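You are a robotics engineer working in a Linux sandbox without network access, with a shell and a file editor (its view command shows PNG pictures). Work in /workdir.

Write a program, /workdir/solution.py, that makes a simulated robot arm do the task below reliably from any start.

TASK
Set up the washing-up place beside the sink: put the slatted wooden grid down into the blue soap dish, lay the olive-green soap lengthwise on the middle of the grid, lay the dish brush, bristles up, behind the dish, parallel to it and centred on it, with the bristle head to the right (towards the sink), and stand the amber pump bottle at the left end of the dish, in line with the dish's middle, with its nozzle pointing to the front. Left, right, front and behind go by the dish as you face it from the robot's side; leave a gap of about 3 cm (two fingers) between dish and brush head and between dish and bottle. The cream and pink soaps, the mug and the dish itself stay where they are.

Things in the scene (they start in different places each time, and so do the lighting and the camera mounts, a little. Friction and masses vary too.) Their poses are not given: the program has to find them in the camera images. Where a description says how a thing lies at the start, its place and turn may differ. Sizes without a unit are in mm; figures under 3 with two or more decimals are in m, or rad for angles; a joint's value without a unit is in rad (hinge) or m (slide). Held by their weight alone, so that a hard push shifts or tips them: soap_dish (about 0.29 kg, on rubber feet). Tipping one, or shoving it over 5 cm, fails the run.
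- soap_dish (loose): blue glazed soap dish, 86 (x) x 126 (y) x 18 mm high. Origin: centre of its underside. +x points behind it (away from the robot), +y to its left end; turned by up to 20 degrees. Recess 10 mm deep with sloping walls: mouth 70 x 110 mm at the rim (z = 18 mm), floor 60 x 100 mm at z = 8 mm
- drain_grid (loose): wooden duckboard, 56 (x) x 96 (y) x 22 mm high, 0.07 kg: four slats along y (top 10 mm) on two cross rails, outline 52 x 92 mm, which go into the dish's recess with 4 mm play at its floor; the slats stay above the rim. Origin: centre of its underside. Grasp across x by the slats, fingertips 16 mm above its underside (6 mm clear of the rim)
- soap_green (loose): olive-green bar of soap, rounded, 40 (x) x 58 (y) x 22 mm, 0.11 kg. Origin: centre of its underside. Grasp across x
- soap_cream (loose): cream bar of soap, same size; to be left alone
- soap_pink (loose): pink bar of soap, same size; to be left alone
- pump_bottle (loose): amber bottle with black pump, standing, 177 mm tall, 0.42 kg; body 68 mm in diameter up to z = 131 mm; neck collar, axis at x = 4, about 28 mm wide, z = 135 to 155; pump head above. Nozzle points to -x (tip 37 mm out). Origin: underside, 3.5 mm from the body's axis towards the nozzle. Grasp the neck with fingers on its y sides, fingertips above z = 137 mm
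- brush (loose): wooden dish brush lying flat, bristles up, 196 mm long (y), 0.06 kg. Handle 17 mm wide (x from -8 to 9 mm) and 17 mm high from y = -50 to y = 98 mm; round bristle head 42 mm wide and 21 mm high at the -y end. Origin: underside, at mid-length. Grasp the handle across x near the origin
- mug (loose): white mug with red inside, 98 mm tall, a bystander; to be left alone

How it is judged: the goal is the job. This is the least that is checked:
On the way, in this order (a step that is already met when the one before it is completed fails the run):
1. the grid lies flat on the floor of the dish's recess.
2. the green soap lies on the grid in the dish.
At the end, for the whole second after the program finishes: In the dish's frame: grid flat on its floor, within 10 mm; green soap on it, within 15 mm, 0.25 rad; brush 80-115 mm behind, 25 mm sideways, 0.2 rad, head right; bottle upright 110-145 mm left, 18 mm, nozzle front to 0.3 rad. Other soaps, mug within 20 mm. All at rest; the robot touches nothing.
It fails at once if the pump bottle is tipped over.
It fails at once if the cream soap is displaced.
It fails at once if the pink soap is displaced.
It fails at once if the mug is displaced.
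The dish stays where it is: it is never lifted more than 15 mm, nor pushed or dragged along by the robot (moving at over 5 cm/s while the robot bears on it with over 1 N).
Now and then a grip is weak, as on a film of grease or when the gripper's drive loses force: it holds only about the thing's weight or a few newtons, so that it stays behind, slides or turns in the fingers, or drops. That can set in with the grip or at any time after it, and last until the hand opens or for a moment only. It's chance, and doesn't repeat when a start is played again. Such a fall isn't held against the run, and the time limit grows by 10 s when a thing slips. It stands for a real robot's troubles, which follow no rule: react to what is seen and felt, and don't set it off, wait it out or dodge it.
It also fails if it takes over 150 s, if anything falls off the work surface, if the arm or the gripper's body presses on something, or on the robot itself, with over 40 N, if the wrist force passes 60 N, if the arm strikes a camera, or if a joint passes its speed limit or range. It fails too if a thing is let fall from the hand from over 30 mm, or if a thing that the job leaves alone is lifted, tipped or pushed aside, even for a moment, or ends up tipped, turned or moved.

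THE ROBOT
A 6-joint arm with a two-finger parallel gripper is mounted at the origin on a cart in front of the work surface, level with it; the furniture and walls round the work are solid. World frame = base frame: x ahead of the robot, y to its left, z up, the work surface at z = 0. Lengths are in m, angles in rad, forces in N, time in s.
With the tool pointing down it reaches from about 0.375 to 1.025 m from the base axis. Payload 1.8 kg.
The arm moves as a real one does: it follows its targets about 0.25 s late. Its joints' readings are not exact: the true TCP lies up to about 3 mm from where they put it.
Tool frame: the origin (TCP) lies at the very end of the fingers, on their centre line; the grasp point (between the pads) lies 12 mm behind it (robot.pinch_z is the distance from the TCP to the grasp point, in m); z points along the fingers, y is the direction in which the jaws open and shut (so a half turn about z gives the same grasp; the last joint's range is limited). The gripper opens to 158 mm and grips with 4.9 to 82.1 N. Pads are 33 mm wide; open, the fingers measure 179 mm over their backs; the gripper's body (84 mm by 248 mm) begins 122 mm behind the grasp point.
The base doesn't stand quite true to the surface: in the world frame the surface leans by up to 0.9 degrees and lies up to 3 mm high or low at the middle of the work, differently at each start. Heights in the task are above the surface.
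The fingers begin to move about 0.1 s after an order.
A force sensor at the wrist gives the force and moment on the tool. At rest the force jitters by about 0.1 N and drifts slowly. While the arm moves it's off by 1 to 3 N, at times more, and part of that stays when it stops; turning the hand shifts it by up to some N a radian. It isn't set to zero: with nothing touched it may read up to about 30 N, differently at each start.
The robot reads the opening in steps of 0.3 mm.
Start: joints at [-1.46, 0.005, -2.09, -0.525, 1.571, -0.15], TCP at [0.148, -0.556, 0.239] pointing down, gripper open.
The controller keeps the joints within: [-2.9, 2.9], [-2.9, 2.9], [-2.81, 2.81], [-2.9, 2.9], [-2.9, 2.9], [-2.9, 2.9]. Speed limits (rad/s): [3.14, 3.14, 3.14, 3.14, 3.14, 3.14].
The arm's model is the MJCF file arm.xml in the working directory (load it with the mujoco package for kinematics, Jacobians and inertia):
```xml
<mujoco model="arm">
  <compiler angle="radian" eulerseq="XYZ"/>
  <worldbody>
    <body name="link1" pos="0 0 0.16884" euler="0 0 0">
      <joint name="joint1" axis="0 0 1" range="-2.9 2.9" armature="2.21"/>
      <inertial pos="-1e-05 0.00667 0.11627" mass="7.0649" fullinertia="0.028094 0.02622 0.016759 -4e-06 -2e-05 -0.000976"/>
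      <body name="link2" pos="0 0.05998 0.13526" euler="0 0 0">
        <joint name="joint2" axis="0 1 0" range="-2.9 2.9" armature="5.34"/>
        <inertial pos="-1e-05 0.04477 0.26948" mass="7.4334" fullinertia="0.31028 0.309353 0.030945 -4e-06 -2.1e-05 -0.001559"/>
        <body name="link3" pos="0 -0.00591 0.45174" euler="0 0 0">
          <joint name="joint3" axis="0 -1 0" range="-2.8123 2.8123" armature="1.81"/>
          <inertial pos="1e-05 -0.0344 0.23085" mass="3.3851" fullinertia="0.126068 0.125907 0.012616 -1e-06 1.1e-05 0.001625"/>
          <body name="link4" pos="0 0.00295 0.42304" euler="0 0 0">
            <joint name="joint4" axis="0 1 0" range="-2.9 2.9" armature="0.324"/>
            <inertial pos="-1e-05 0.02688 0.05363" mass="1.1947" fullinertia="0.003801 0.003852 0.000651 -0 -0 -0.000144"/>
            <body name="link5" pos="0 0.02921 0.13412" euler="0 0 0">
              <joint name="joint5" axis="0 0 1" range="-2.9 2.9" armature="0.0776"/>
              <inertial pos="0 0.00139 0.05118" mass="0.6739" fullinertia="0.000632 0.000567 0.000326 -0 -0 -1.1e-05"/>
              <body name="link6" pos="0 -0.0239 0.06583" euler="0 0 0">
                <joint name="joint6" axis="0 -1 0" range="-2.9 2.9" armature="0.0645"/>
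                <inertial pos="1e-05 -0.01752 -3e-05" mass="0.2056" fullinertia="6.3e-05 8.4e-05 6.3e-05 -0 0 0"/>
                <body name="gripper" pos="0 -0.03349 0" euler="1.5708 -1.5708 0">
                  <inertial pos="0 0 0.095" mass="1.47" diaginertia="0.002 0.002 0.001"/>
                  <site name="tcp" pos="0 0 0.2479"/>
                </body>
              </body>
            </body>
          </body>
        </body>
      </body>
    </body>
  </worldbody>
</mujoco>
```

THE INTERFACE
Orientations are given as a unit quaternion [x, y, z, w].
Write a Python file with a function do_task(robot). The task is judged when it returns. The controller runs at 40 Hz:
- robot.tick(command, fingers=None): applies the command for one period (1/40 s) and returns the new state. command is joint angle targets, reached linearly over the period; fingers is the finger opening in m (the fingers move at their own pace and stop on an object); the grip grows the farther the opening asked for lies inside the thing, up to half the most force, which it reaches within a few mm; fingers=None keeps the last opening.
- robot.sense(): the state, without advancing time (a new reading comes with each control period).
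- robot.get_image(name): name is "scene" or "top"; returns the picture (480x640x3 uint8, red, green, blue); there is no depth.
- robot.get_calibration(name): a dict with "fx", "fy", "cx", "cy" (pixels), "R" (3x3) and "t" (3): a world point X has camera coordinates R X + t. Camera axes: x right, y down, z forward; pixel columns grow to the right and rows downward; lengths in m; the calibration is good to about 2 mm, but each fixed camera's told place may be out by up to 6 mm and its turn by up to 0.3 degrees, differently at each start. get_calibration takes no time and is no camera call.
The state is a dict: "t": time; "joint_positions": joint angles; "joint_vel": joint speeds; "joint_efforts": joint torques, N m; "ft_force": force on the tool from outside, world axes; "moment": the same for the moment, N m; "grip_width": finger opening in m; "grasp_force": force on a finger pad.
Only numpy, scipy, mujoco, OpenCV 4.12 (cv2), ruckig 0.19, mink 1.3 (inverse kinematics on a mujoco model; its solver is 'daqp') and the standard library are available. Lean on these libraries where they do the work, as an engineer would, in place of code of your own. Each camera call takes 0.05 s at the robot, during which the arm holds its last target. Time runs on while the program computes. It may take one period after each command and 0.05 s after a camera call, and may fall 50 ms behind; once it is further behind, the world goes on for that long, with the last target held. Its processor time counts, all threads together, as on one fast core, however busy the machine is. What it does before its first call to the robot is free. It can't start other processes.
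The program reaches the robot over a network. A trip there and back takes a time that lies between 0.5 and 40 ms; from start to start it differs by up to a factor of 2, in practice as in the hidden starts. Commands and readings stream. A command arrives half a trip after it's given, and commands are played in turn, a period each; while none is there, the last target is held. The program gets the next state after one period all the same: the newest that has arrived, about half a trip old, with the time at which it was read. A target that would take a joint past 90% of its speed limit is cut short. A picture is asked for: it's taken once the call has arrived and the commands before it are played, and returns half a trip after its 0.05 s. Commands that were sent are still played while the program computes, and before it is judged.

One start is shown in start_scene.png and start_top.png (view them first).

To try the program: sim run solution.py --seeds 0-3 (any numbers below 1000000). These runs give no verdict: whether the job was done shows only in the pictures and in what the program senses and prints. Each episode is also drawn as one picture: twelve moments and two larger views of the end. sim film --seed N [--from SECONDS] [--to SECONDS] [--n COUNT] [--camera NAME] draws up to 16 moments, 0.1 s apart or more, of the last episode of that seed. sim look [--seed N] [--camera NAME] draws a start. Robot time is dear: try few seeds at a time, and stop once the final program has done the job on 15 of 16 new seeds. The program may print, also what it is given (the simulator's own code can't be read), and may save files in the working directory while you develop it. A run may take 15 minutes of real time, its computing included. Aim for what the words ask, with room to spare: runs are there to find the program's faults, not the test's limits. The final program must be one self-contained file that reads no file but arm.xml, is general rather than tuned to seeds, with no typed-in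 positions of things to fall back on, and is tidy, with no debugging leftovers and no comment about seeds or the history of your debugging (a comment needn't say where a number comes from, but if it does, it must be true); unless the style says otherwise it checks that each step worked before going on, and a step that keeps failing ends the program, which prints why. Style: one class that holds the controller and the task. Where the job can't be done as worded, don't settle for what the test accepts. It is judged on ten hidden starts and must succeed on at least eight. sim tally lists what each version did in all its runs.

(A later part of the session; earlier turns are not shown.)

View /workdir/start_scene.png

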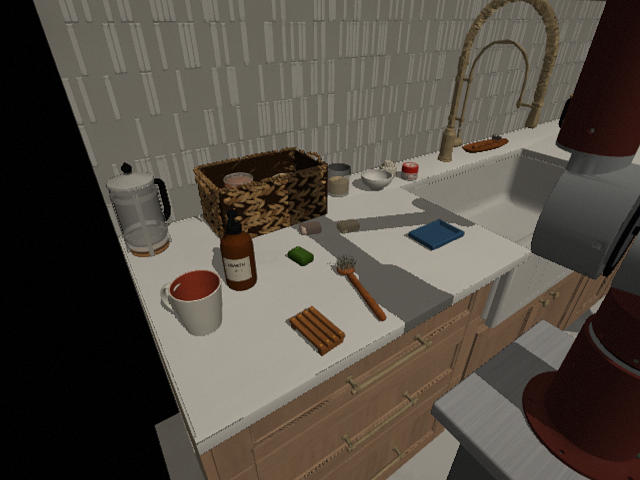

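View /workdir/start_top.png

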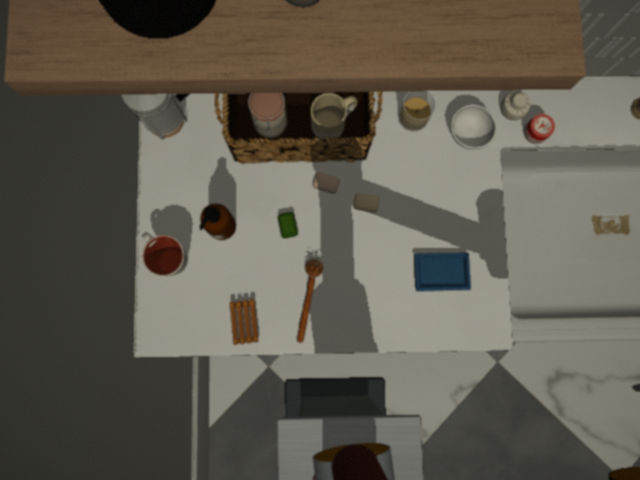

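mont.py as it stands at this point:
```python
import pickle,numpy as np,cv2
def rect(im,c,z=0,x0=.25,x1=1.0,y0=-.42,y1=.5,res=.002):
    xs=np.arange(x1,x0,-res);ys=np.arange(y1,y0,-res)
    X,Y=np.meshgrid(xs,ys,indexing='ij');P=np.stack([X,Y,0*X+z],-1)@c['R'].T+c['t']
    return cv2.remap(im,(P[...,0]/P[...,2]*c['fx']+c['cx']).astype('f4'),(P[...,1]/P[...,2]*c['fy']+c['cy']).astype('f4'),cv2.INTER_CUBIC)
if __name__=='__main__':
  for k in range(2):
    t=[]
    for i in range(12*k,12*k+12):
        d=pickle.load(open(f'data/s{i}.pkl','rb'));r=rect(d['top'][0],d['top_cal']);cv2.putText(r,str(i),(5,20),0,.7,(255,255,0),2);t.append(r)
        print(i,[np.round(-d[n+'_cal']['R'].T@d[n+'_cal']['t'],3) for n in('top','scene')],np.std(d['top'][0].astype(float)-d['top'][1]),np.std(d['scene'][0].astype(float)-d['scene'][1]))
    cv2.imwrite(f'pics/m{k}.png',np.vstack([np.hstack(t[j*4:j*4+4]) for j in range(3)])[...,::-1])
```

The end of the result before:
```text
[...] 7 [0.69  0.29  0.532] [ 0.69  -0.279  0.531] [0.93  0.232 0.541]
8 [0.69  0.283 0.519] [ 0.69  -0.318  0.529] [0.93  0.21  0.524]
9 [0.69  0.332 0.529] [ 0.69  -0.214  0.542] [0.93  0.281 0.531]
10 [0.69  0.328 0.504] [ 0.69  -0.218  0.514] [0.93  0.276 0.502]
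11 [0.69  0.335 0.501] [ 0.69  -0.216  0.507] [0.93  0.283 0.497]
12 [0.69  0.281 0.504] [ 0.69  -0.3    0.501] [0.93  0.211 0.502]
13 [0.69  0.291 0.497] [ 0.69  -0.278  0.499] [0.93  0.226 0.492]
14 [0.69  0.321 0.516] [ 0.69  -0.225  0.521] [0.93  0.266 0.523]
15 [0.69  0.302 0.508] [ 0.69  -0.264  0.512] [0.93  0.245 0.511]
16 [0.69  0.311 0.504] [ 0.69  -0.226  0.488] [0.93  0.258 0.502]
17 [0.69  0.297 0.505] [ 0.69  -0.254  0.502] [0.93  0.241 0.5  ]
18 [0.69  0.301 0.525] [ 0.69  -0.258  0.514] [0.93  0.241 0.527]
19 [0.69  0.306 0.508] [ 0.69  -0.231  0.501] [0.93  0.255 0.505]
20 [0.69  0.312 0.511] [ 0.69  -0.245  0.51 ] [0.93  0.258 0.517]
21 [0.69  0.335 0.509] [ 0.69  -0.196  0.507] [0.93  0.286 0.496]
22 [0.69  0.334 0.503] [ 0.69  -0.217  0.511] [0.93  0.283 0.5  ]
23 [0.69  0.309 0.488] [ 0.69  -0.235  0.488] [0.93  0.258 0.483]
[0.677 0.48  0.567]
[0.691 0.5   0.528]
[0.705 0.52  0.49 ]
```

```bash
cd /workdir; cat > c.py <<'E'
import pickle,numpy as np,cv2
from mont import rect
t=[];u=[]
for i in range(24):
    d=pickle.load(open(f'data/s{i}.pkl','rb'));r=rect(np.mean(d['top'],0).astype('f4'),d['top_cal'],x0=.29,x1=.78,y0=-.38,y1=.48)
    s=r.sum(2);w=np.median(r[s>np.median(s)],0);n=r/w
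    ch=n/(n.sum(2,keepdims=True)+.02)
    t.append(np.clip(128+(ch-1/3)*400,0,255));u.append(np.clip(128+(ch-1/3)*3000,0,255))
    print(i,w.round(),end='; ')
    if i in(0,2,13,16,19,20,23):
        for nm,m in(('blue',ch[...,2]-ch[...,0]),('green',ch[...,1]-np.maximum(ch[...,0],ch[...,2]))): print(nm,np.sort(m.ravel())[-250].round(2),end=' ')
    print()
for n,a in(('a',t),('b',u)):cv2.imwrite(f'pics/{n}.png',np.vstack([np.hstack(a[j*4:j*4+4]) for j in range(6)]).astype('u1')[...,::-1])
E
python c.py
```

View /workdir/pics/a.png

View /workdir/pics/b.png

```text
0 [170. 161. 136.]; blue 0.31 green 0.18 
1 [169. 165. 149.]; 
2 [183. 186. 167.]; blue 0.28 green 0.18 
3 [170. 165. 154.]; 
4 [155. 164. 173.]; 
5 [158. 167. 172.]; 
6 [140. 144. 148.]; 
7 [139. 145. 147.]; 
8 [170. 176. 178.]; 
9 [160. 171. 175.]; 
10 [175. 166. 147.]; 
11 [177. 172. 158.]; 
12 [163. 168. 169.]; 
13 [165. 164. 151.]; blue 0.26 green 0.12 
14 [178. 170. 152.]; 
15 [162. 168. 171.]; 
16 [143. 152. 126.]; blue 0.23 green 0.08 
17 [166. 175. 179.]; 
18 [165. 158. 139.]; 
19 [152. 159. 144.]; blue 0.29 green 0.1 
20 [149. 144. 130.]; blue 0.23 green 0.19 
21 [154. 160. 160.]; 
22 [164. 170. 178.]; 
23 [160. 149. 126.]; blue 0.33 green 0.21
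```

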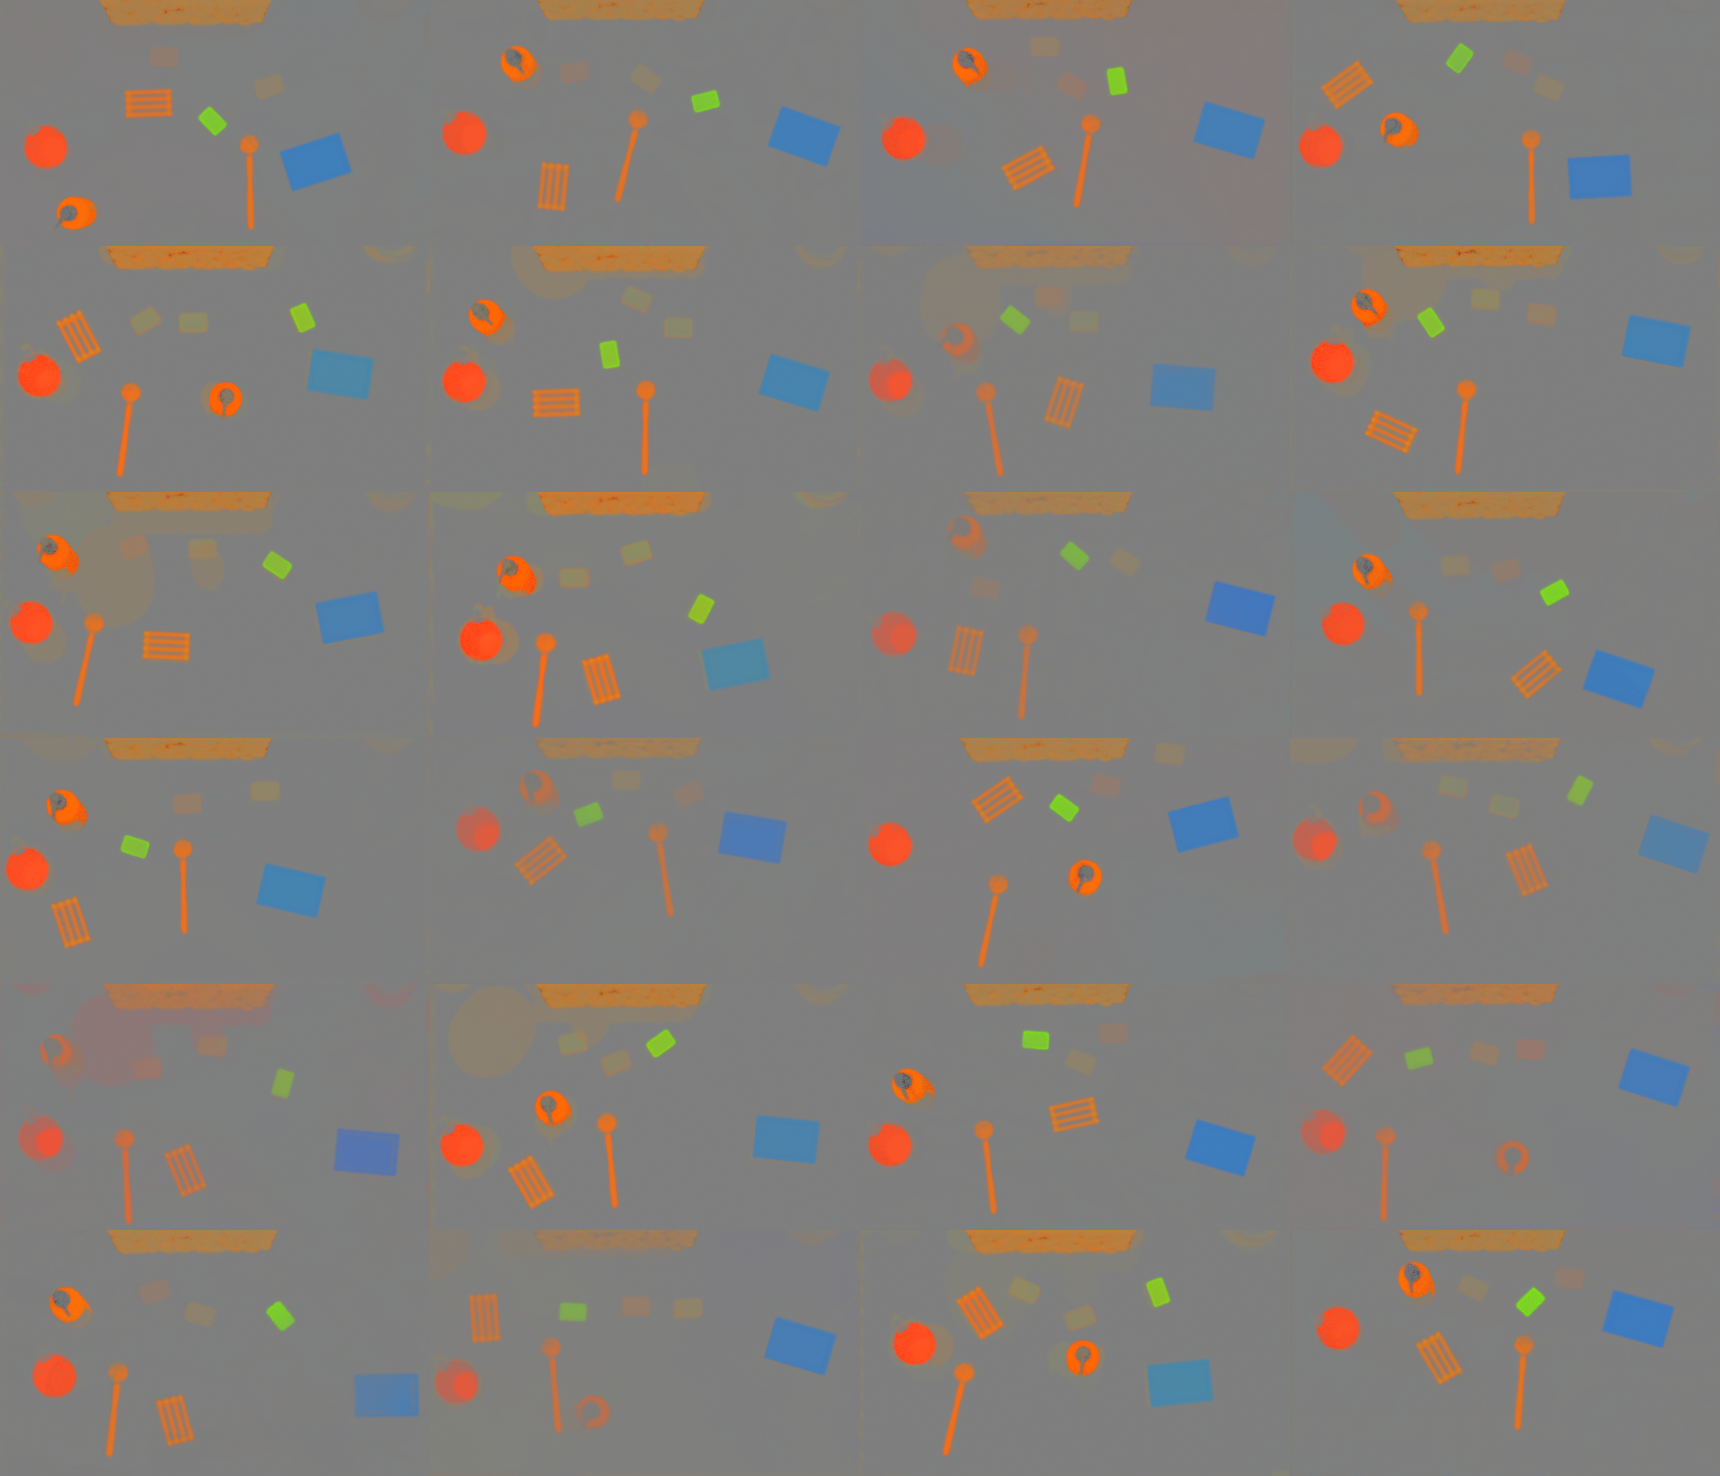

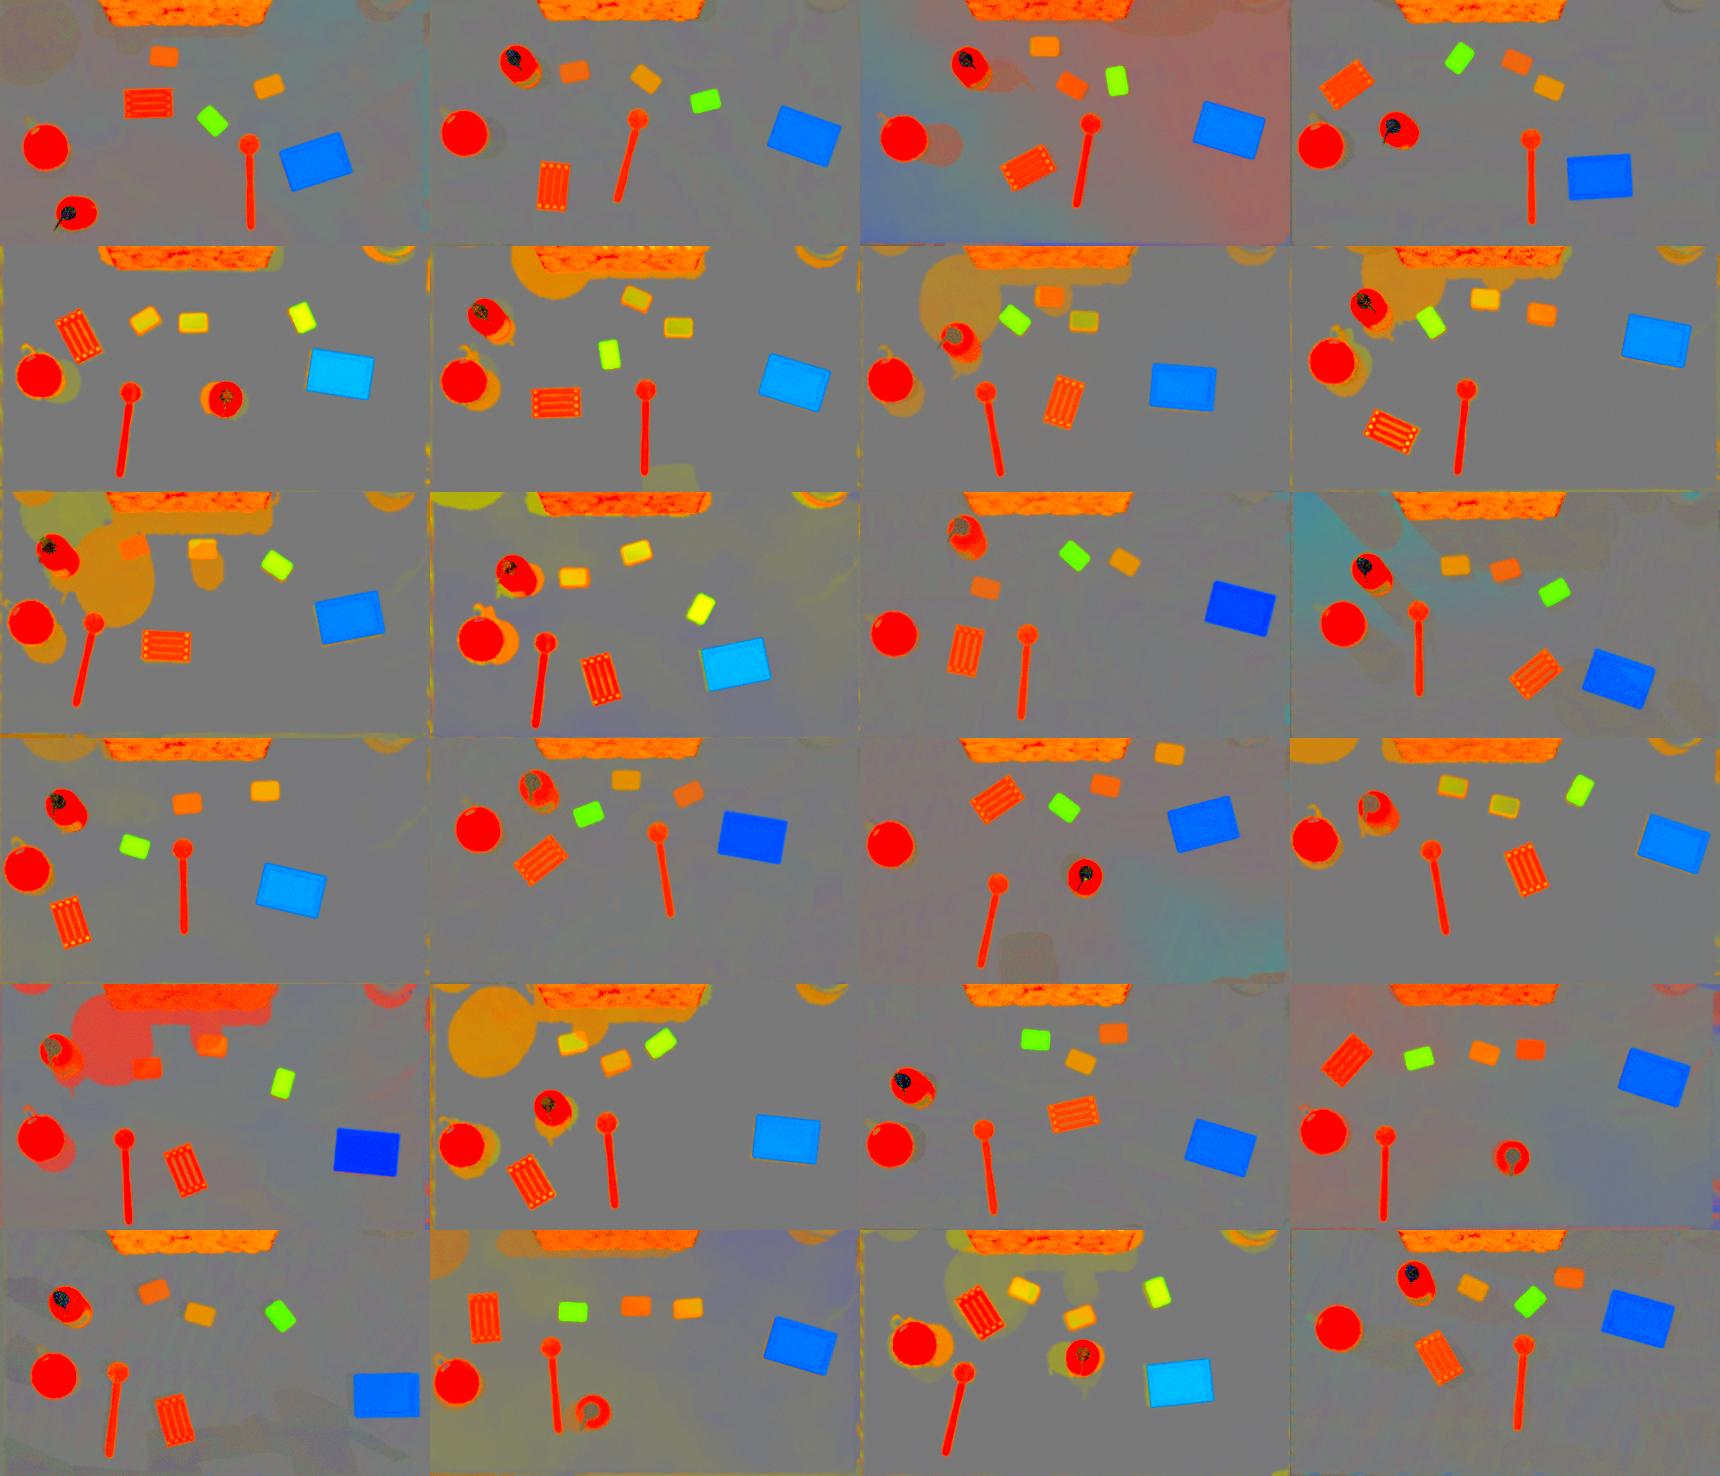

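```bash
cd /workdir; cat > solution.py <<'E'
"""Set up the washing-up place: grid into the dish, soap on it, brush behind, bottle beside.

The program first surveys the cell: it touches the counter to learn its height and lean, and
watches the yellow cap on its own wrist to correct the top camera's calibration. Then it repeats
look - plan - move one thing, until the picture shows everything in its place.

All planning is done in the counter's frame (z = height above the counter). A thing's pose is
(x, y, z, yaw), the hand's is (x, y, z, yaw, pitch, roll), with pitch about the jaws' axis.
"""
import itertools
from types import SimpleNamespace

import cv2
import mink
import mujoco
import numpy as np
import ruckig
from scipy.ndimage import map_coordinates
from scipy.optimize import least_squares, minimize
from scipy.spatial.transform import Rotation

DT = 1 / 40

# Shapes are unions of upright prisms with rounded corners:
# (centre x, centre y, half x, half y, corner radius, bottom, top).
# The bottle's origin is taken on the axis of its body.
SOAP = [(0, 0, .020, .029, .007, 0, .022)]
SHAPES = {
    'dish': [(0, 0, .043, .063, .002, 0, .018)],
    'grid': [(0, 0, .028, .048, .002, 0, .022)],
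    'soap': SOAP,
    'pale soap 1': SOAP,
    'pale soap 2': SOAP,
    'brush': [(0, .021, .0085, .077, .006, 0, .017), (0, -.077, .021, .021, .021, 0, .045)],
    'bottle': [(0, 0, .034, .034, .034, 0, .131), (0, 0, .014, .014, .014, 0, .177),
               (-.020, 0, .021, .005, .005, .160, .177)],
    'mug': [(0, 0, .044, .044, .044, 0, .098)],
}
MUG_HANDLE_ZONE = [(0, 0, .075, .075, .075, 0, .090)]
DISH_FLOOR = .008
GAP = .030

# Where each thing belongs, in the dish's frame, and how closely: (distance, angle).
GOALS = {
    'grid': (0, 0, DISH_FLOOR, 0),
    'soap': (0, 0, DISH_FLOOR + .022, 0),
    'brush': (.043 + GAP + .021, 0, 0, 0),
    'bottle': (0, .063 + GAP + .034, 0, 0),
}
TOLERANCES = {'grid': (.004, .06), 'soap': (.005, .10), 'brush': (.006, .07), 'bottle': (.006, .14)}
SYMMETRIC = ('grid', 'soap')
SUPPORTS = {'grid': ('dish',), 'soap': ('dish', 'grid'), 'brush': (), 'bottle': ()}

# Grips, the best first: (y on the thing, fingertip height, hand's yaw on the thing, width).
GRIPS = {
    'grid': [(0, .015, np.pi / 2, .056), (0, .015, 0, .096)],
    'soap': [(0, .005, np.pi / 2, .040), (0, .005, 0, .058)],
    'brush': [(-.012, .003, np.pi / 2, .017), (.010, .003, np.pi / 2, .017)],
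    'bottle': [(0, .140, 0, .028)],
}
WEIGHTS = {'grid': .7, 'soap': 1.1, 'brush': .6, 'bottle': 4.1}

# The fixed cell: the usable part of the counter, and the furniture the hand must keep out of.
COUNTER_X, COUNTER_Y = (.29, .78), (-.37, .47)
FURNITURE = [
    (.500, .780, 1.00, .300, 0, 0, 2.0),       # side wall
    (.880, .105, .155, .165, 0, 0, .158),      # basket
    (.880, .400, .100, .100, 0, 0, .220),      # coffee press
    (.890, -.250, .110, .200, 0, 0, .110),     # crockery along the back wall
    (.880, .150, .200, .450, 0, .540, .620),   # shelf
]
LOOK_FROM = np.array([.28, -.43])   # the arm is out of the top camera's view of the counter here
MIN_WRIST_RADIUS = .365

# The yellow cap on the wrist, on the tool's axis.
CAP_HEIGHT, CAP_RADIUS, CAP_SIDE = .345, .0285, .022

MIN_CLEARANCE, GOOD_CLEARANCE = .003, .025
MAX_TRIES = 5
LAST_TOUCH_UP = 120.   # no time after this to improve on a thing that is nearly in place


def wrap(angle, period=2 * np.pi):
    return (angle + period / 2) % period - period / 2


def turn(xy, yaw):
    """Rotate plane vectors (last axis: x, y) by yaw."""
    x, y, c, s = xy[..., 0], xy[..., 1], np.cos(yaw), np.sin(yaw)
    return np.stack([c * x - s * y, s * x + c * y], -1)


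def compose(pose, local):
    """The pose (x, y, z, yaw) of something that lies at `local` in the frame `pose`."""
    local = np.asarray(local, float)
    return np.r_[pose[:2] + turn(local[:2], pose[3]), pose[2:4] + local[2:4]]


def hand_rotation(pose):
    return Rotation.from_euler('ZYX', pose[..., 3:] + [0, 0, np.pi]).as_matrix()


def outside(part, xy):
    """Signed distance of plane points from a prism's outline."""
    cx, cy, hx, hy, radius = part[:5]
    dx, dy = np.abs(xy[..., 0] - cx) - hx + radius, np.abs(xy[..., 1] - cy) - hy + radius
    return np.hypot(dx.clip(0), dy.clip(0)) + np.maximum(dx, dy).clip(None, 0) - radius


def outline(parts, step):
    """Points along the outline of a union of prisms, and the outward normals there."""
    points, normals = [], []
    for part in parts:
        cx, cy, hx, hy, radius = part[:5]
        rim = []
        for k, (sx, sy) in enumerate([(1, 1), (-1, 1), (-1, -1), (1, -1)]):
            corner = np.array([sx * (hx - radius), sy * (hy - radius)])
            following = corner * ([-1, 1] if k % 2 == 0 else [1, -1])
            arc = int(radius * np.pi / 2 / step) + 1
            for angle in (k + (np.arange(arc) + .5) / arc) * np.pi / 2:
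                rim.append((corner, [np.cos(angle), np.sin(angle)]))
            side = round(np.linalg.norm(following - corner) / step)
            for u in (np.arange(side) + .5) / max(side, 1):
                rim.append((corner + u * (following - corner), turn(np.array([0., 1.]), k * np.pi / 2)))
        for core, normal in rim:
            point = core + (cx, cy) + radius * np.array(normal)
            if all(outside(other, point) > -1e-6 for other in parts):
                points.append(point)
                normals.append(normal)
    return np.array(points), np.array(normals)


def lattice(*axes):
    return np.stack(np.meshgrid(*axes, indexing='ij'), -1)


def ramp(values, low, high):
    return np.clip((values - low) / (high - low), 0, 1).astype(np.float32)


class WashingUpPlace:
    """The arm's controller, its vision and planning, and the task."""

    def __init__(self, robot):
        self.robot = robot
        self.model = mujoco.MjModel.from_xml_path('arm.xml')
        self.data = mujoco.MjData(self.model)
        self.configuration = mink.Configuration(self.model)
        self.tcp_task = mink.FrameTask('tcp', 'site', position_cost=1., orientation_cost=1.)
        self.joint_limits = [mink.ConfigurationLimit(self.model)]
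        self.profiler = ruckig.Ruckig(1)
        self.counter_R, self.counter_t = np.eye(3), np.zeros(3)
        self.things = {}

        self.state = robot.sense()
        self.history = [self.state]
        self.configuration.update(np.array(self.state['joint_positions']))
        self.pose = self.hand_pose(self.configuration.q, 0.)
        self.opening = self.state['grip_width']
        self.told_camera = robot.get_calibration('top')
        self.set_camera(np.zeros(6))

    # ------------------------------------------------------------------ arm

    def tcp(self, joints):
        """The TCP's position and rotation in the world."""
        self.data.qpos[:] = joints
        mujoco.mj_kinematics(self.model, self.data)
        return self.data.site_xpos[0].copy(), self.data.site_xmat[0].reshape(3, 3).copy()

    def hand_pose(self, joints, near_yaw):
        position, rotation = self.tcp(joints)
        yaw, pitch, roll = Rotation.from_matrix(self.counter_R.T @ rotation).as_euler('ZYX')
        return np.r_[self.counter_R.T @ (position - self.counter_t),
                     near_yaw + wrap(yaw - near_yaw), pitch, wrap(roll - np.pi)]

    def measured_pose(self, ticks_ago=0):
        return self.hand_pose(self.history[-1 - ticks_ago]['joint_positions'], self.pose[3])

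    def felt(self, key='ft_force', ticks=6):
        """The mean of a sensor's latest readings."""
        return np.mean([state[key] for state in self.history[-ticks:]], axis=0)

    def step(self, pose):
        """Command a hand pose and the current finger opening for one period."""
        self.tcp_task.set_target(mink.SE3.from_rotation_and_translation(
            mink.SO3.from_matrix(self.counter_R @ hand_rotation(pose)),
            self.counter_R @ pose[:3] + self.counter_t))
        for _ in range(2):
            velocity = mink.solve_ik(self.configuration, [self.tcp_task], DT, 'daqp', 1e-8,
                                     limits=self.joint_limits)
            self.configuration.integrate_inplace(velocity, DT)
        if np.linalg.norm(self.tcp_task.compute_error(self.configuration)) > .01:
            raise RuntimeError(f'the hand cannot reach {pose.round(3)}')
        self.pose = pose.copy()
        self.state = self.robot.tick(self.configuration.q, self.opening)
        self.history.append(self.state)

    def hold(self, seconds):
        for _ in range(round(seconds / DT)):
            self.step(self.pose)

    def settle(self, within=.001):
        """Wait for the arm to catch up with its target."""
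        for _ in range(round(1.5 / DT)):
            error = self.measured_pose() - self.pose
            if np.linalg.norm(error[:3]) < within and np.abs(error[3:]).max() < 12 * within:
                return
            self.step(self.pose)

    def move(self, goal, speed=.45, alarm=None):
        """Move the hand in a straight line. Stops and returns False if alarm() comes true."""
        start, change = self.pose, goal - self.pose
        length = max(np.linalg.norm(change[:3]), .22 * abs(change[3]), .6 * np.abs(change[4:]).max())
        if length < 1e-5:
            return True
        request, profile = ruckig.InputParameter(1), ruckig.Trajectory(1)
        request.target_position = [length]
        request.max_velocity, request.max_acceleration, request.max_jerk = [speed], [3 * speed], [20 * speed]
        self.profiler.calculate(request, profile)
        for time in np.arange(DT, profile.duration + DT, DT):
            self.step(start + change * profile.at_time(min(time, profile.duration))[0][0] / length)
            if alarm and alarm():
                return False
            earlier = self.history[max(-12, -len(self.history))]['ft_force']
            if change[2] < 1e-3 and np.linalg.norm(self.felt(ticks=2) - earlier) > 18:
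                self.step(self.measured_pose(8))
                self.hold(.5)
                raise RuntimeError('the hand ran into something')
        return True

    def raised(self, height, pose=None):
        """The given (or the commanded) hand pose at another height."""
        pose = (self.pose if pose is None else pose).copy()
        pose[2] = height
        return pose

    def lower(self, height, force, slow_from):
        """Creep down to a height; stop on feeling a force and return the height it was felt at."""
        free = self.felt()[2]
        for waited in range(round(8 / DT)):
            speed = .010 if self.pose[2] < slow_from else .022
            self.step(self.raised(max(height, self.pose[2] - speed * DT)))
            here = self.measured_pose()[2]
            if self.state['ft_force'][2] - free > force:
                self.step(self.raised(here + .002))
                self.hold(.1)
                self.step(self.raised(here + .0003))
                return here
            if here < height + .0007:
                break
        return None

    def set_fingers(self, opening, speed=.08):
        for self.opening in np.linspace(self.opening, opening, int(abs(opening - self.opening) / speed / DT) + 2):
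            self.step(self.pose)
        self.hold(.3)

    # --------------------------------------------------------------- vision

    def set_camera(self, correction):
        """Express the top camera, shifted and turned by a correction, in the counter's frame."""
        told = self.told_camera
        rotation = np.array(told['R']) @ Rotation.from_rotvec(correction[3:]).as_matrix()
        centre = correction[:3] - np.array(told['R']).T @ told['t']
        self.camera_R = rotation @ self.counter_R
        self.camera_at = self.counter_R.T @ (centre - self.counter_t)

    def pixels(self, xy, z):
        points = np.concatenate([xy, np.broadcast_to(z, xy.shape[:-1])[..., None]], -1)
        seen, told = (points - self.camera_at) @ self.camera_R.T, self.told_camera
        return seen[..., :2] / seen[..., 2:] * [told['fx'], told['fy']] + [told['cx'], told['cy']]

    def sample(self, image, xy, z):
        """The values of a one-channel image at points in space."""
        uv = self.pixels(xy, z)
        return map_coordinates(image, [uv[..., 1], uv[..., 0]], order=1, mode='nearest')

    def picture(self, frames):
        """The top picture, averaged against noise and scaled so that the counter is white."""
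        image = np.mean([self.robot.get_image('top') for _ in range(frames)], axis=0, dtype=np.float32)
        uv = self.pixels(lattice(np.arange(*COUNTER_X, .01), np.arange(*COUNTER_Y, .01)), 0.).astype(int)
        colours = image[uv[..., 1], uv[..., 0]].reshape(-1, 3)
        return image / np.median(colours[colours.sum(1) >= np.median(colours.sum(1))], axis=0)

    def blank(self, image, parts, pose, grow=.004):
        """Clear the image where the given prisms appear."""
        for part in parts:
            points, normals = outline([part], .02)
            xy = pose[:2] + turn(points + grow * normals, pose[3])
            uv = np.vstack([self.pixels(xy, pose[2] + z) for z in part[5:]])
            cv2.fillConvexPoly(image, cv2.convexHull(uv.round().astype(np.int32)), 0)

    def search(self, image, parts, z, yaws):
        """The best coarse match of a shape on the counter: its pose and its contrast."""
        cell, ring = .004, .010
        xy = lattice(np.arange(*COUNTER_X, cell), np.arange(*COUNTER_Y, cell))
        plan_view = self.sample(image, xy, z)
        reach = int((np.linalg.norm(outline(parts, .02)[0], axis=1).max() + ring) / cell) + 1
        offsets = lattice(*2 * [np.arange(-reach, reach + 1) * cell])
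        best = None, -np.inf
        for yaw in yaws:
            distance = np.min([outside(part, turn(offsets, -yaw)) for part in parts], axis=0)
            inner = ramp(-distance, -cell / 2, cell / 2)
            around = ramp(-distance, -ring - cell / 2, -ring + cell / 2) - inner
            score = cv2.filter2D(plan_view, -1, inner / inner.sum() - around / around.sum(),
                                 borderType=cv2.BORDER_CONSTANT)
            peak = np.unravel_index(score.argmax(), score.shape)
            if score[peak] > best[1]:
                best = np.r_[xy[peak], 0, yaw], score[peak]
        return best

    def fit_outline(self, image, parts, pose, section):
        """Slide and turn a shape until its silhouette lies on the image's edges.

        `section` lists (inset, height) pairs of the shape's side. Returns pose and edge contrast.
        """
        points, normals = outline(parts, .003)
        inset, height = np.array(section).T
        lean = (pose[:2] - self.camera_at[:2]) / (self.camera_at[2] - pose[2] - height.max())
        outermost = np.argmax(np.outer(turn(normals, pose[3]) @ lean, height) - inset, axis=1)
        points, z = points - inset[outermost, None] * normals, pose[2] + height[outermost]
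        size = np.linalg.norm(points, axis=1).max()

        def mismatch(x, band):
            xy = x[:2] + turn(points + np.multiply.outer([-band, -band / 2, band / 2, band], normals), x[2] / size)
            return self.sample(image, xy, z).mean(1) @ [-.5, -.5, .5, .5]

        x = np.r_[pose[:2], pose[3] * size]
        for band in (.008, .004):
            fit = minimize(mismatch, x, args=(band,), method='Nelder-Mead', options=dict(
                initial_simplex=x + np.vstack([np.zeros(3), np.eye(3) * band / 2]), xatol=1e-4, fatol=1.))
            x = fit.x
        return np.r_[x[:2], pose[2], x[2] / size], -fit.fun

    def find_bottle(self, image):
        brightest = image.max(2)
        dark = ramp(-brightest, -.8, 0)
        self.blank(dark, FURNITURE[1:2], np.zeros(4))
        xy = lattice(np.arange(*COUNTER_X, .004), np.arange(*COUNTER_Y, .004))
        score = cv2.GaussianBlur(self.sample(dark, xy, .14), (0, 0), 4)
        pose = np.r_[xy[np.unravel_index(score.argmax(), score.shape)], 0, 0]
        for _ in range(2):
            pose, contrast = self.fit_outline(ramp(-brightest, -.7, -.25), SHAPES['bottle'][:1], pose,
                                              [(.003, 0), (0, .006), (0, .105), (.004, .118), (.012, .129)])
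        # The nozzle is a black ridge that runs out from the pump head.
        yaws = np.radians(np.arange(-180, 180, 1.5))
        strips = lattice(np.linspace(-.038, -.016, 12), [-.006, 0, .006])
        red = self.sample(np.log(image[..., 0] + .1), pose[:2] + turn(strips, yaws[:, None, None]), .170)
        ridge = (np.minimum(red[..., 0], red[..., 2]) - red[..., 1]).clip(-.3, .3).mean(1)
        ridge = cv2.GaussianBlur(ridge[None], (0, 0), 2)[0]
        pose[3] = yaws[ridge.argmax()]
        return pose, min(contrast, 5 * ridge.max())

    def support_height(self, name, xy):
        """The height of what lies under a point, of the things that `name` can lie on."""
        height = 0.
        for support in SUPPORTS.get(name, ()):
            pose = self.things[support]
            if outside(SHAPES[support][0], turn(xy - pose[:2], -pose[3])) < 0:
                height = DISH_FLOOR if support == 'dish' else pose[2] + SHAPES[support][0][6]
        return height

    def find_things(self, image, bystanders=False):
        """Update the poses of the things from a top picture."""
        def note(name, pose, contrast, least):
            if contrast < least:
                raise RuntimeError(f'cannot make out the {name} in the top picture')
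            self.things[name] = pose

        def find(name, mask, section, yaws, least):
            pose, _ = self.search(mask, SHAPES[name], np.mean(section, axis=0)[1], np.radians(yaws))
            pose[2] = self.support_height(name, pose[:2])
            note(name, *self.fit_outline(mask, SHAPES[name], pose, section), least)

        red, green, blue = np.moveaxis(image / (image.sum(2, keepdims=True) + .02), 2, 0)
        blues, warm, pale = ramp(blue - red, .02, .18), ramp(red - blue, .09, .26), ramp(red - blue, 0, .25)
        greens = ramp(2 * green - red - blue, .1, .3) * (1 - blues)
        for mask in (warm, pale):
            for part in FURNITURE[1:4]:
                self.blank(mask, [part], np.zeros(4))

        note('bottle', *self.find_bottle(image), .15)
        self.blank(warm, SHAPES['bottle'], self.things['bottle'], .002)
        if bystanders:
            find('mug', warm, [(.002, .097)], [0], .3)
        self.blank(warm, SHAPES['mug'], self.things['mug'], 0)
        find('dish', blues, [(0, .002), (0, .017)], range(-40, 41, 8), .3)
        find('grid', np.maximum(warm, greens), [(.002, .002), (0, .014), (0, .020)], range(0, 180, 8), .2)
        soap_side = [(.004, 0), (0, .006), (0, .016), (.004, .022)]
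        find('soap', greens, soap_side, range(0, 180, 15), .2)
        find('brush', warm * (1 - greens), [(.002, .003), (0, .009), (.002, .015)], range(0, 360, 5), .2)
        if bystanders:
            # Shadows are tinted like the pale soaps, but are darker.
            pale *= ramp(image[..., 0], 0, 1)
            for name in ('mug', 'bottle', 'grid', 'soap', 'brush'):
                self.blank(pale, SHAPES[name], self.things[name], .008)
            for name in ('pale soap 1', 'pale soap 2'):
                find(name, pale, soap_side, range(0, 180, 15), .02)
                self.blank(pale, SOAP, self.things[name], .008)

    def sight_cap(self):
        """Where the joints put the wrist's cap in the world, and the pixel it is seen at."""
        self.settle()
        image = self.picture(1)
        self.hold(2 * DT)
        position, rotation = self.tcp(self.state['joint_positions'])
        cap = position - CAP_HEIGHT * rotation[:, 2]
        red, green, blue = np.moveaxis(image / (image.sum(2, keepdims=True) + .02), 2, 0)
        pose, disc = np.r_[cap, 0], [(0, 0, CAP_RADIUS, CAP_RADIUS, CAP_RADIUS)]
        for _ in range(2):
            pose, contrast = self.fit_outline(ramp(green - blue, .08, .24), disc, pose, [(0, 0), (0, -CAP_SIDE)])
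        return [(cap, self.pixels(pose[:2], pose[2]))] if contrast > .4 else []

    # ------------------------------------------------------------- planning

    @staticmethod
    def hand_points(opening):
        """Points on the hand's lower and outer surfaces, in the tool frame."""
        across, half = np.linspace(-.0165, .0165, 4), opening / 2
        finger = [(0, 0), (.011, 0), (.011, .025), (.012, .050), (0, .050), (.021, .075), (.021, .100), (.043, .128)]
        points = [(x, side * (half + out), -up) for x in across for side in (-1, 1) for out, up in finger]
        points += [(x, y, -.138) for x in (-.028, 0, .028) for y in np.linspace(-.124, .124, 13)]
        points += [(x, y, -.245) for x in (-.028, .028) for y in (-.124, .124)]
        points += [(x, y, -.127) for x in (-.045, -.066) for y in (-.016, .016)]
        points += [(.036 * np.cos(a), .036 * np.sin(a), -CAP_HEIGHT) for a in np.arange(8) * np.pi / 4]
        return np.array(points)

    @staticmethod
    def load_points(name, thing, hand):
        """Points on the surface of a thing held with the hand at a pose, in the tool frame."""
        points = [np.r_[thing[:2] + turn(point, thing[3]), thing[2] + z]
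                  for part in SHAPES[name] for point in outline([part], .016)[0] for z in part[5:]]
        return (np.array(points) - hand[:3]) @ hand_rotation(hand)

    @staticmethod
    def distances(points, poses, obstacles):
        """For each hand pose, how far points of the tool frame stay from (parts, pose) obstacles."""
        world = poses[:, None, :3] + points @ hand_rotation(poses).transpose(0, 2, 1)
        least = np.full(len(poses), np.inf)
        for parts, pose in obstacles:
            xy, z = turn(world[..., :2] - pose[:2], -pose[3]), world[..., 2] - pose[2]
            for part in parts:
                vertical = z - part[6] if part[5] == 0 else np.maximum(z - part[6], part[5] - z)
                least = np.minimum(least, np.maximum(outside(part, xy), vertical).min(1))
        return least

    def obstacles(self, without=()):
        return [(FURNITURE, np.zeros(4))] + [
            (SHAPES[name], pose) for name, pose in self.things.items() if name not in without]

    def risks(self, poses, opening, without=(), load=None):
        """For each hand pose, a cost of being near things: infinite if it collides or is out of reach."""
        points = self.hand_points(opening) if load is None else np.vstack([self.hand_points(opening), load])
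        clearance = self.distances(points, poses, self.obstacles(without))
        doubtful = self.distances(points, poses, [(MUG_HANDLE_ZONE, self.things['mug'])])
        cost = (1 - ramp(clearance, 0, GOOD_CLEARANCE)) ** 2 + (1 - ramp(doubtful, -.03, .01)) ** 2
        if load is not None:
            # A load that is dropped should not come down on a soap that has to stay where it is.
            columns = [([SOAP[0][:6] + (1.,)], self.things[f'pale soap {k}']) for k in (1, 2)]
            cost += .3 * (1 - ramp(self.distances(load, poses, columns), 0, GOOD_CLEARANCE))
        wrist = poses[:, :3] - .305 * hand_rotation(poses)[..., 2]
        radius = np.hypot(wrist[:, 0], wrist[:, 1])
        last_joint = np.arctan2(wrist[:, 1], wrist[:, 0]) - .086 / radius - poses[:, 3]
        feasible = (clearance > MIN_CLEARANCE) & (radius > MIN_WRIST_RADIUS) & (np.abs(last_joint) < 2.65)
        return np.where(feasible, cost, np.inf)

    def route(self, start, goal, opening, heights, without=(), load=None):
        """Waypoints up from `start`, level past the obstacles, and down to `goal`; None if none exist.

        `heights` maps the heights to try to their extra costs. The things in `without` are
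        ignored on the way up and down.
        """
        vias = lattice(np.arange(.38, .67, .04), np.arange(-.32, .37, .045)).reshape(-1, 2)
        lengths = np.linalg.norm(vias - start[:2], axis=1), np.linalg.norm(vias - goal[:2], axis=1)
        detours = [(np.linalg.norm(goal[:2] - start[:2]), None, 0)]
        detours += [(a + b + .12, via, a / (a + b)) for via, a, b in zip(vias, *lengths)]

        def leg(a, b, ignored):
            length = max(np.linalg.norm(b[:3] - a[:3]), .12 * abs(b[3] - a[3]))
            return 6 * length * self.risks(np.linspace(a, b, int(length / .012) + 2), opening, ignored, load).mean()

        options = []
        for height, extra in heights.items():
            top, over = self.raised(height, start), self.raised(height, goal)
            vertical = extra + abs(height - start[2]) + abs(height - goal[2])
            vertical += leg(start, top, without) if height != start[2] else 0
            vertical += leg(over, goal, without) if height != goal[2] else 0
            options += [(vertical + length, top, over, via, share) for length, via, share in detours]
        best, best_cost = None, 50.
        for tried, (cost, top, over, via, share) in enumerate(sorted(options, key=lambda option: option[0])):
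            if cost >= best_cost or (best and tried > 150):
                break
            level = [top, over] if via is None else [top, np.r_[via, (top + share * (over - top))[2:]], over]
            cost += sum(leg(a, b, without if load is None and b is over and not over[2] > goal[2] else load_free)
                        for a, b in zip(level, level[1:])) if False else sum(
                leg(a, b, ()) for a, b in zip(level, level[1:]))
            if cost < best_cost:
                best, best_cost = level + [goal], cost
        return best
E
cat > off.py <<'E'
import pickle,numpy as np,cv2,time,sys,glob
import solution as S
class Fake:
    def __init__(s,d): s.d=d;s.k=0
    def sense(s): return s.d['s']
    def get_calibration(s,n): return s.d[n+'_cal']
    def get_image(s,n): s.k+=1;return s.d[n][s.k%2]
def load(i):
    d=pickle.load(open(f'data/s{i}.pkl','rb'));w=S.WashingUpPlace(Fake(d));return d,w
def draw(w,im,k=2.5):
    o=cv2.resize((np.clip(im*.7,0,1)**.7*255).astype('u1'),None,fx=k,fy=k,interpolation=cv2.INTER_CUBIC)
    for n,p in w.things.items():
        for part in S.SHAPES[n]:
            pts=p[:2]+S.turn(S.outline([part],.006)[0],p[3])
            z=min(part[6],.02) if n=='brush' else .105 if part[6]==.131 else part[6]-.003
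            for u in (w.pixels(pts,p[2]+z)+.5)*k-.5: o[int(round(u[1]))%o.shape[0],int(round(u[0]))%o.shape[1]]=(255,0,255) if n!='bottle' else (0,255,255)
    return o
if __name__=='__main__':
    t=[]
    for i in range(24):
        d,w=load(i);im=w.picture(2);fo=w.fit_outline;cs=[]
        def f(*a):
            r=fo(*a);cs.append(round(float(r[1]),2));return r
        w.fit_outline=f
        t0=time.process_time()
        try:w.find_things(im,True)
        except RuntimeError as e: print(e)
        print(i,round(time.process_time()-t0,2),cs,np.round(w.find_bottle(im)[1],2),w.things['bottle'].round(3))
        t.append(draw(w,im,2)[280:760,240:1060])
    for j in range(3):cv2.imwrite(f'pics/o{j}.png',np.vstack([np.hstack(t[8*j+2*r:8*j+2*r+2]) for r in range(4)])[...,::-1])
E
python off.py
```

View /workdir/pics/o2.png

```text
0 0.5 [0.61, 0.61, 0.71, 0.81, 0.76, 0.63, 0.63, 0.19, 0.17, 0.61, 0.61] 0.61 [ 0.355  0.318  0.    -0.602]
1 0.47 [0.59, 0.59, 0.77, 0.73, 0.8, 0.58, 0.62, 0.18, 0.16, 0.59, 0.59] 0.59 [0.633 0.288 0.    0.602]
2 0.48 [0.55, 0.55, 0.74, 0.68, 0.84, 0.62, 0.68, 0.18, 0.18, 0.55, 0.55] 0.55 [0.629 0.247 0.    0.812]
3 0.48 [0.54, 0.53, 0.71, 0.74, 0.66, 0.56, 0.55, 0.17, 0.16, 0.54, 0.53] 0.53 [ 0.514  0.253  0.    -0.262]
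4 0.5 [0.59, 0.59, 0.75, 0.57, 0.8, 0.55, 0.7, 0.36, 0.36, 0.59, 0.59] 0.59 [ 0.467  0.032  0.    -0.131]
5 0.51 [0.64, 0.63, 0.72, 0.64, 0.86, 0.63, 0.66, 0.3, 0.3, 0.64, 0.63] 0.63 [0.621 0.348 0.    0.812]
cannot make out the bottle in the top picture
Traceback (most recent call last):
  File "/workdir/off.py", line 28, in <module>
    print(i,round(time.process_time()-t0,2),cs,np.round(w.find_bottle(im)[1],2),w.things['bottle'].round(3))
                                                                                ~~~~~~~~^^^^^^^^^^
KeyError: 'bottle'
```

```text
The path /workdir/pics/o2.png does not exist. Please provide a valid path.
```

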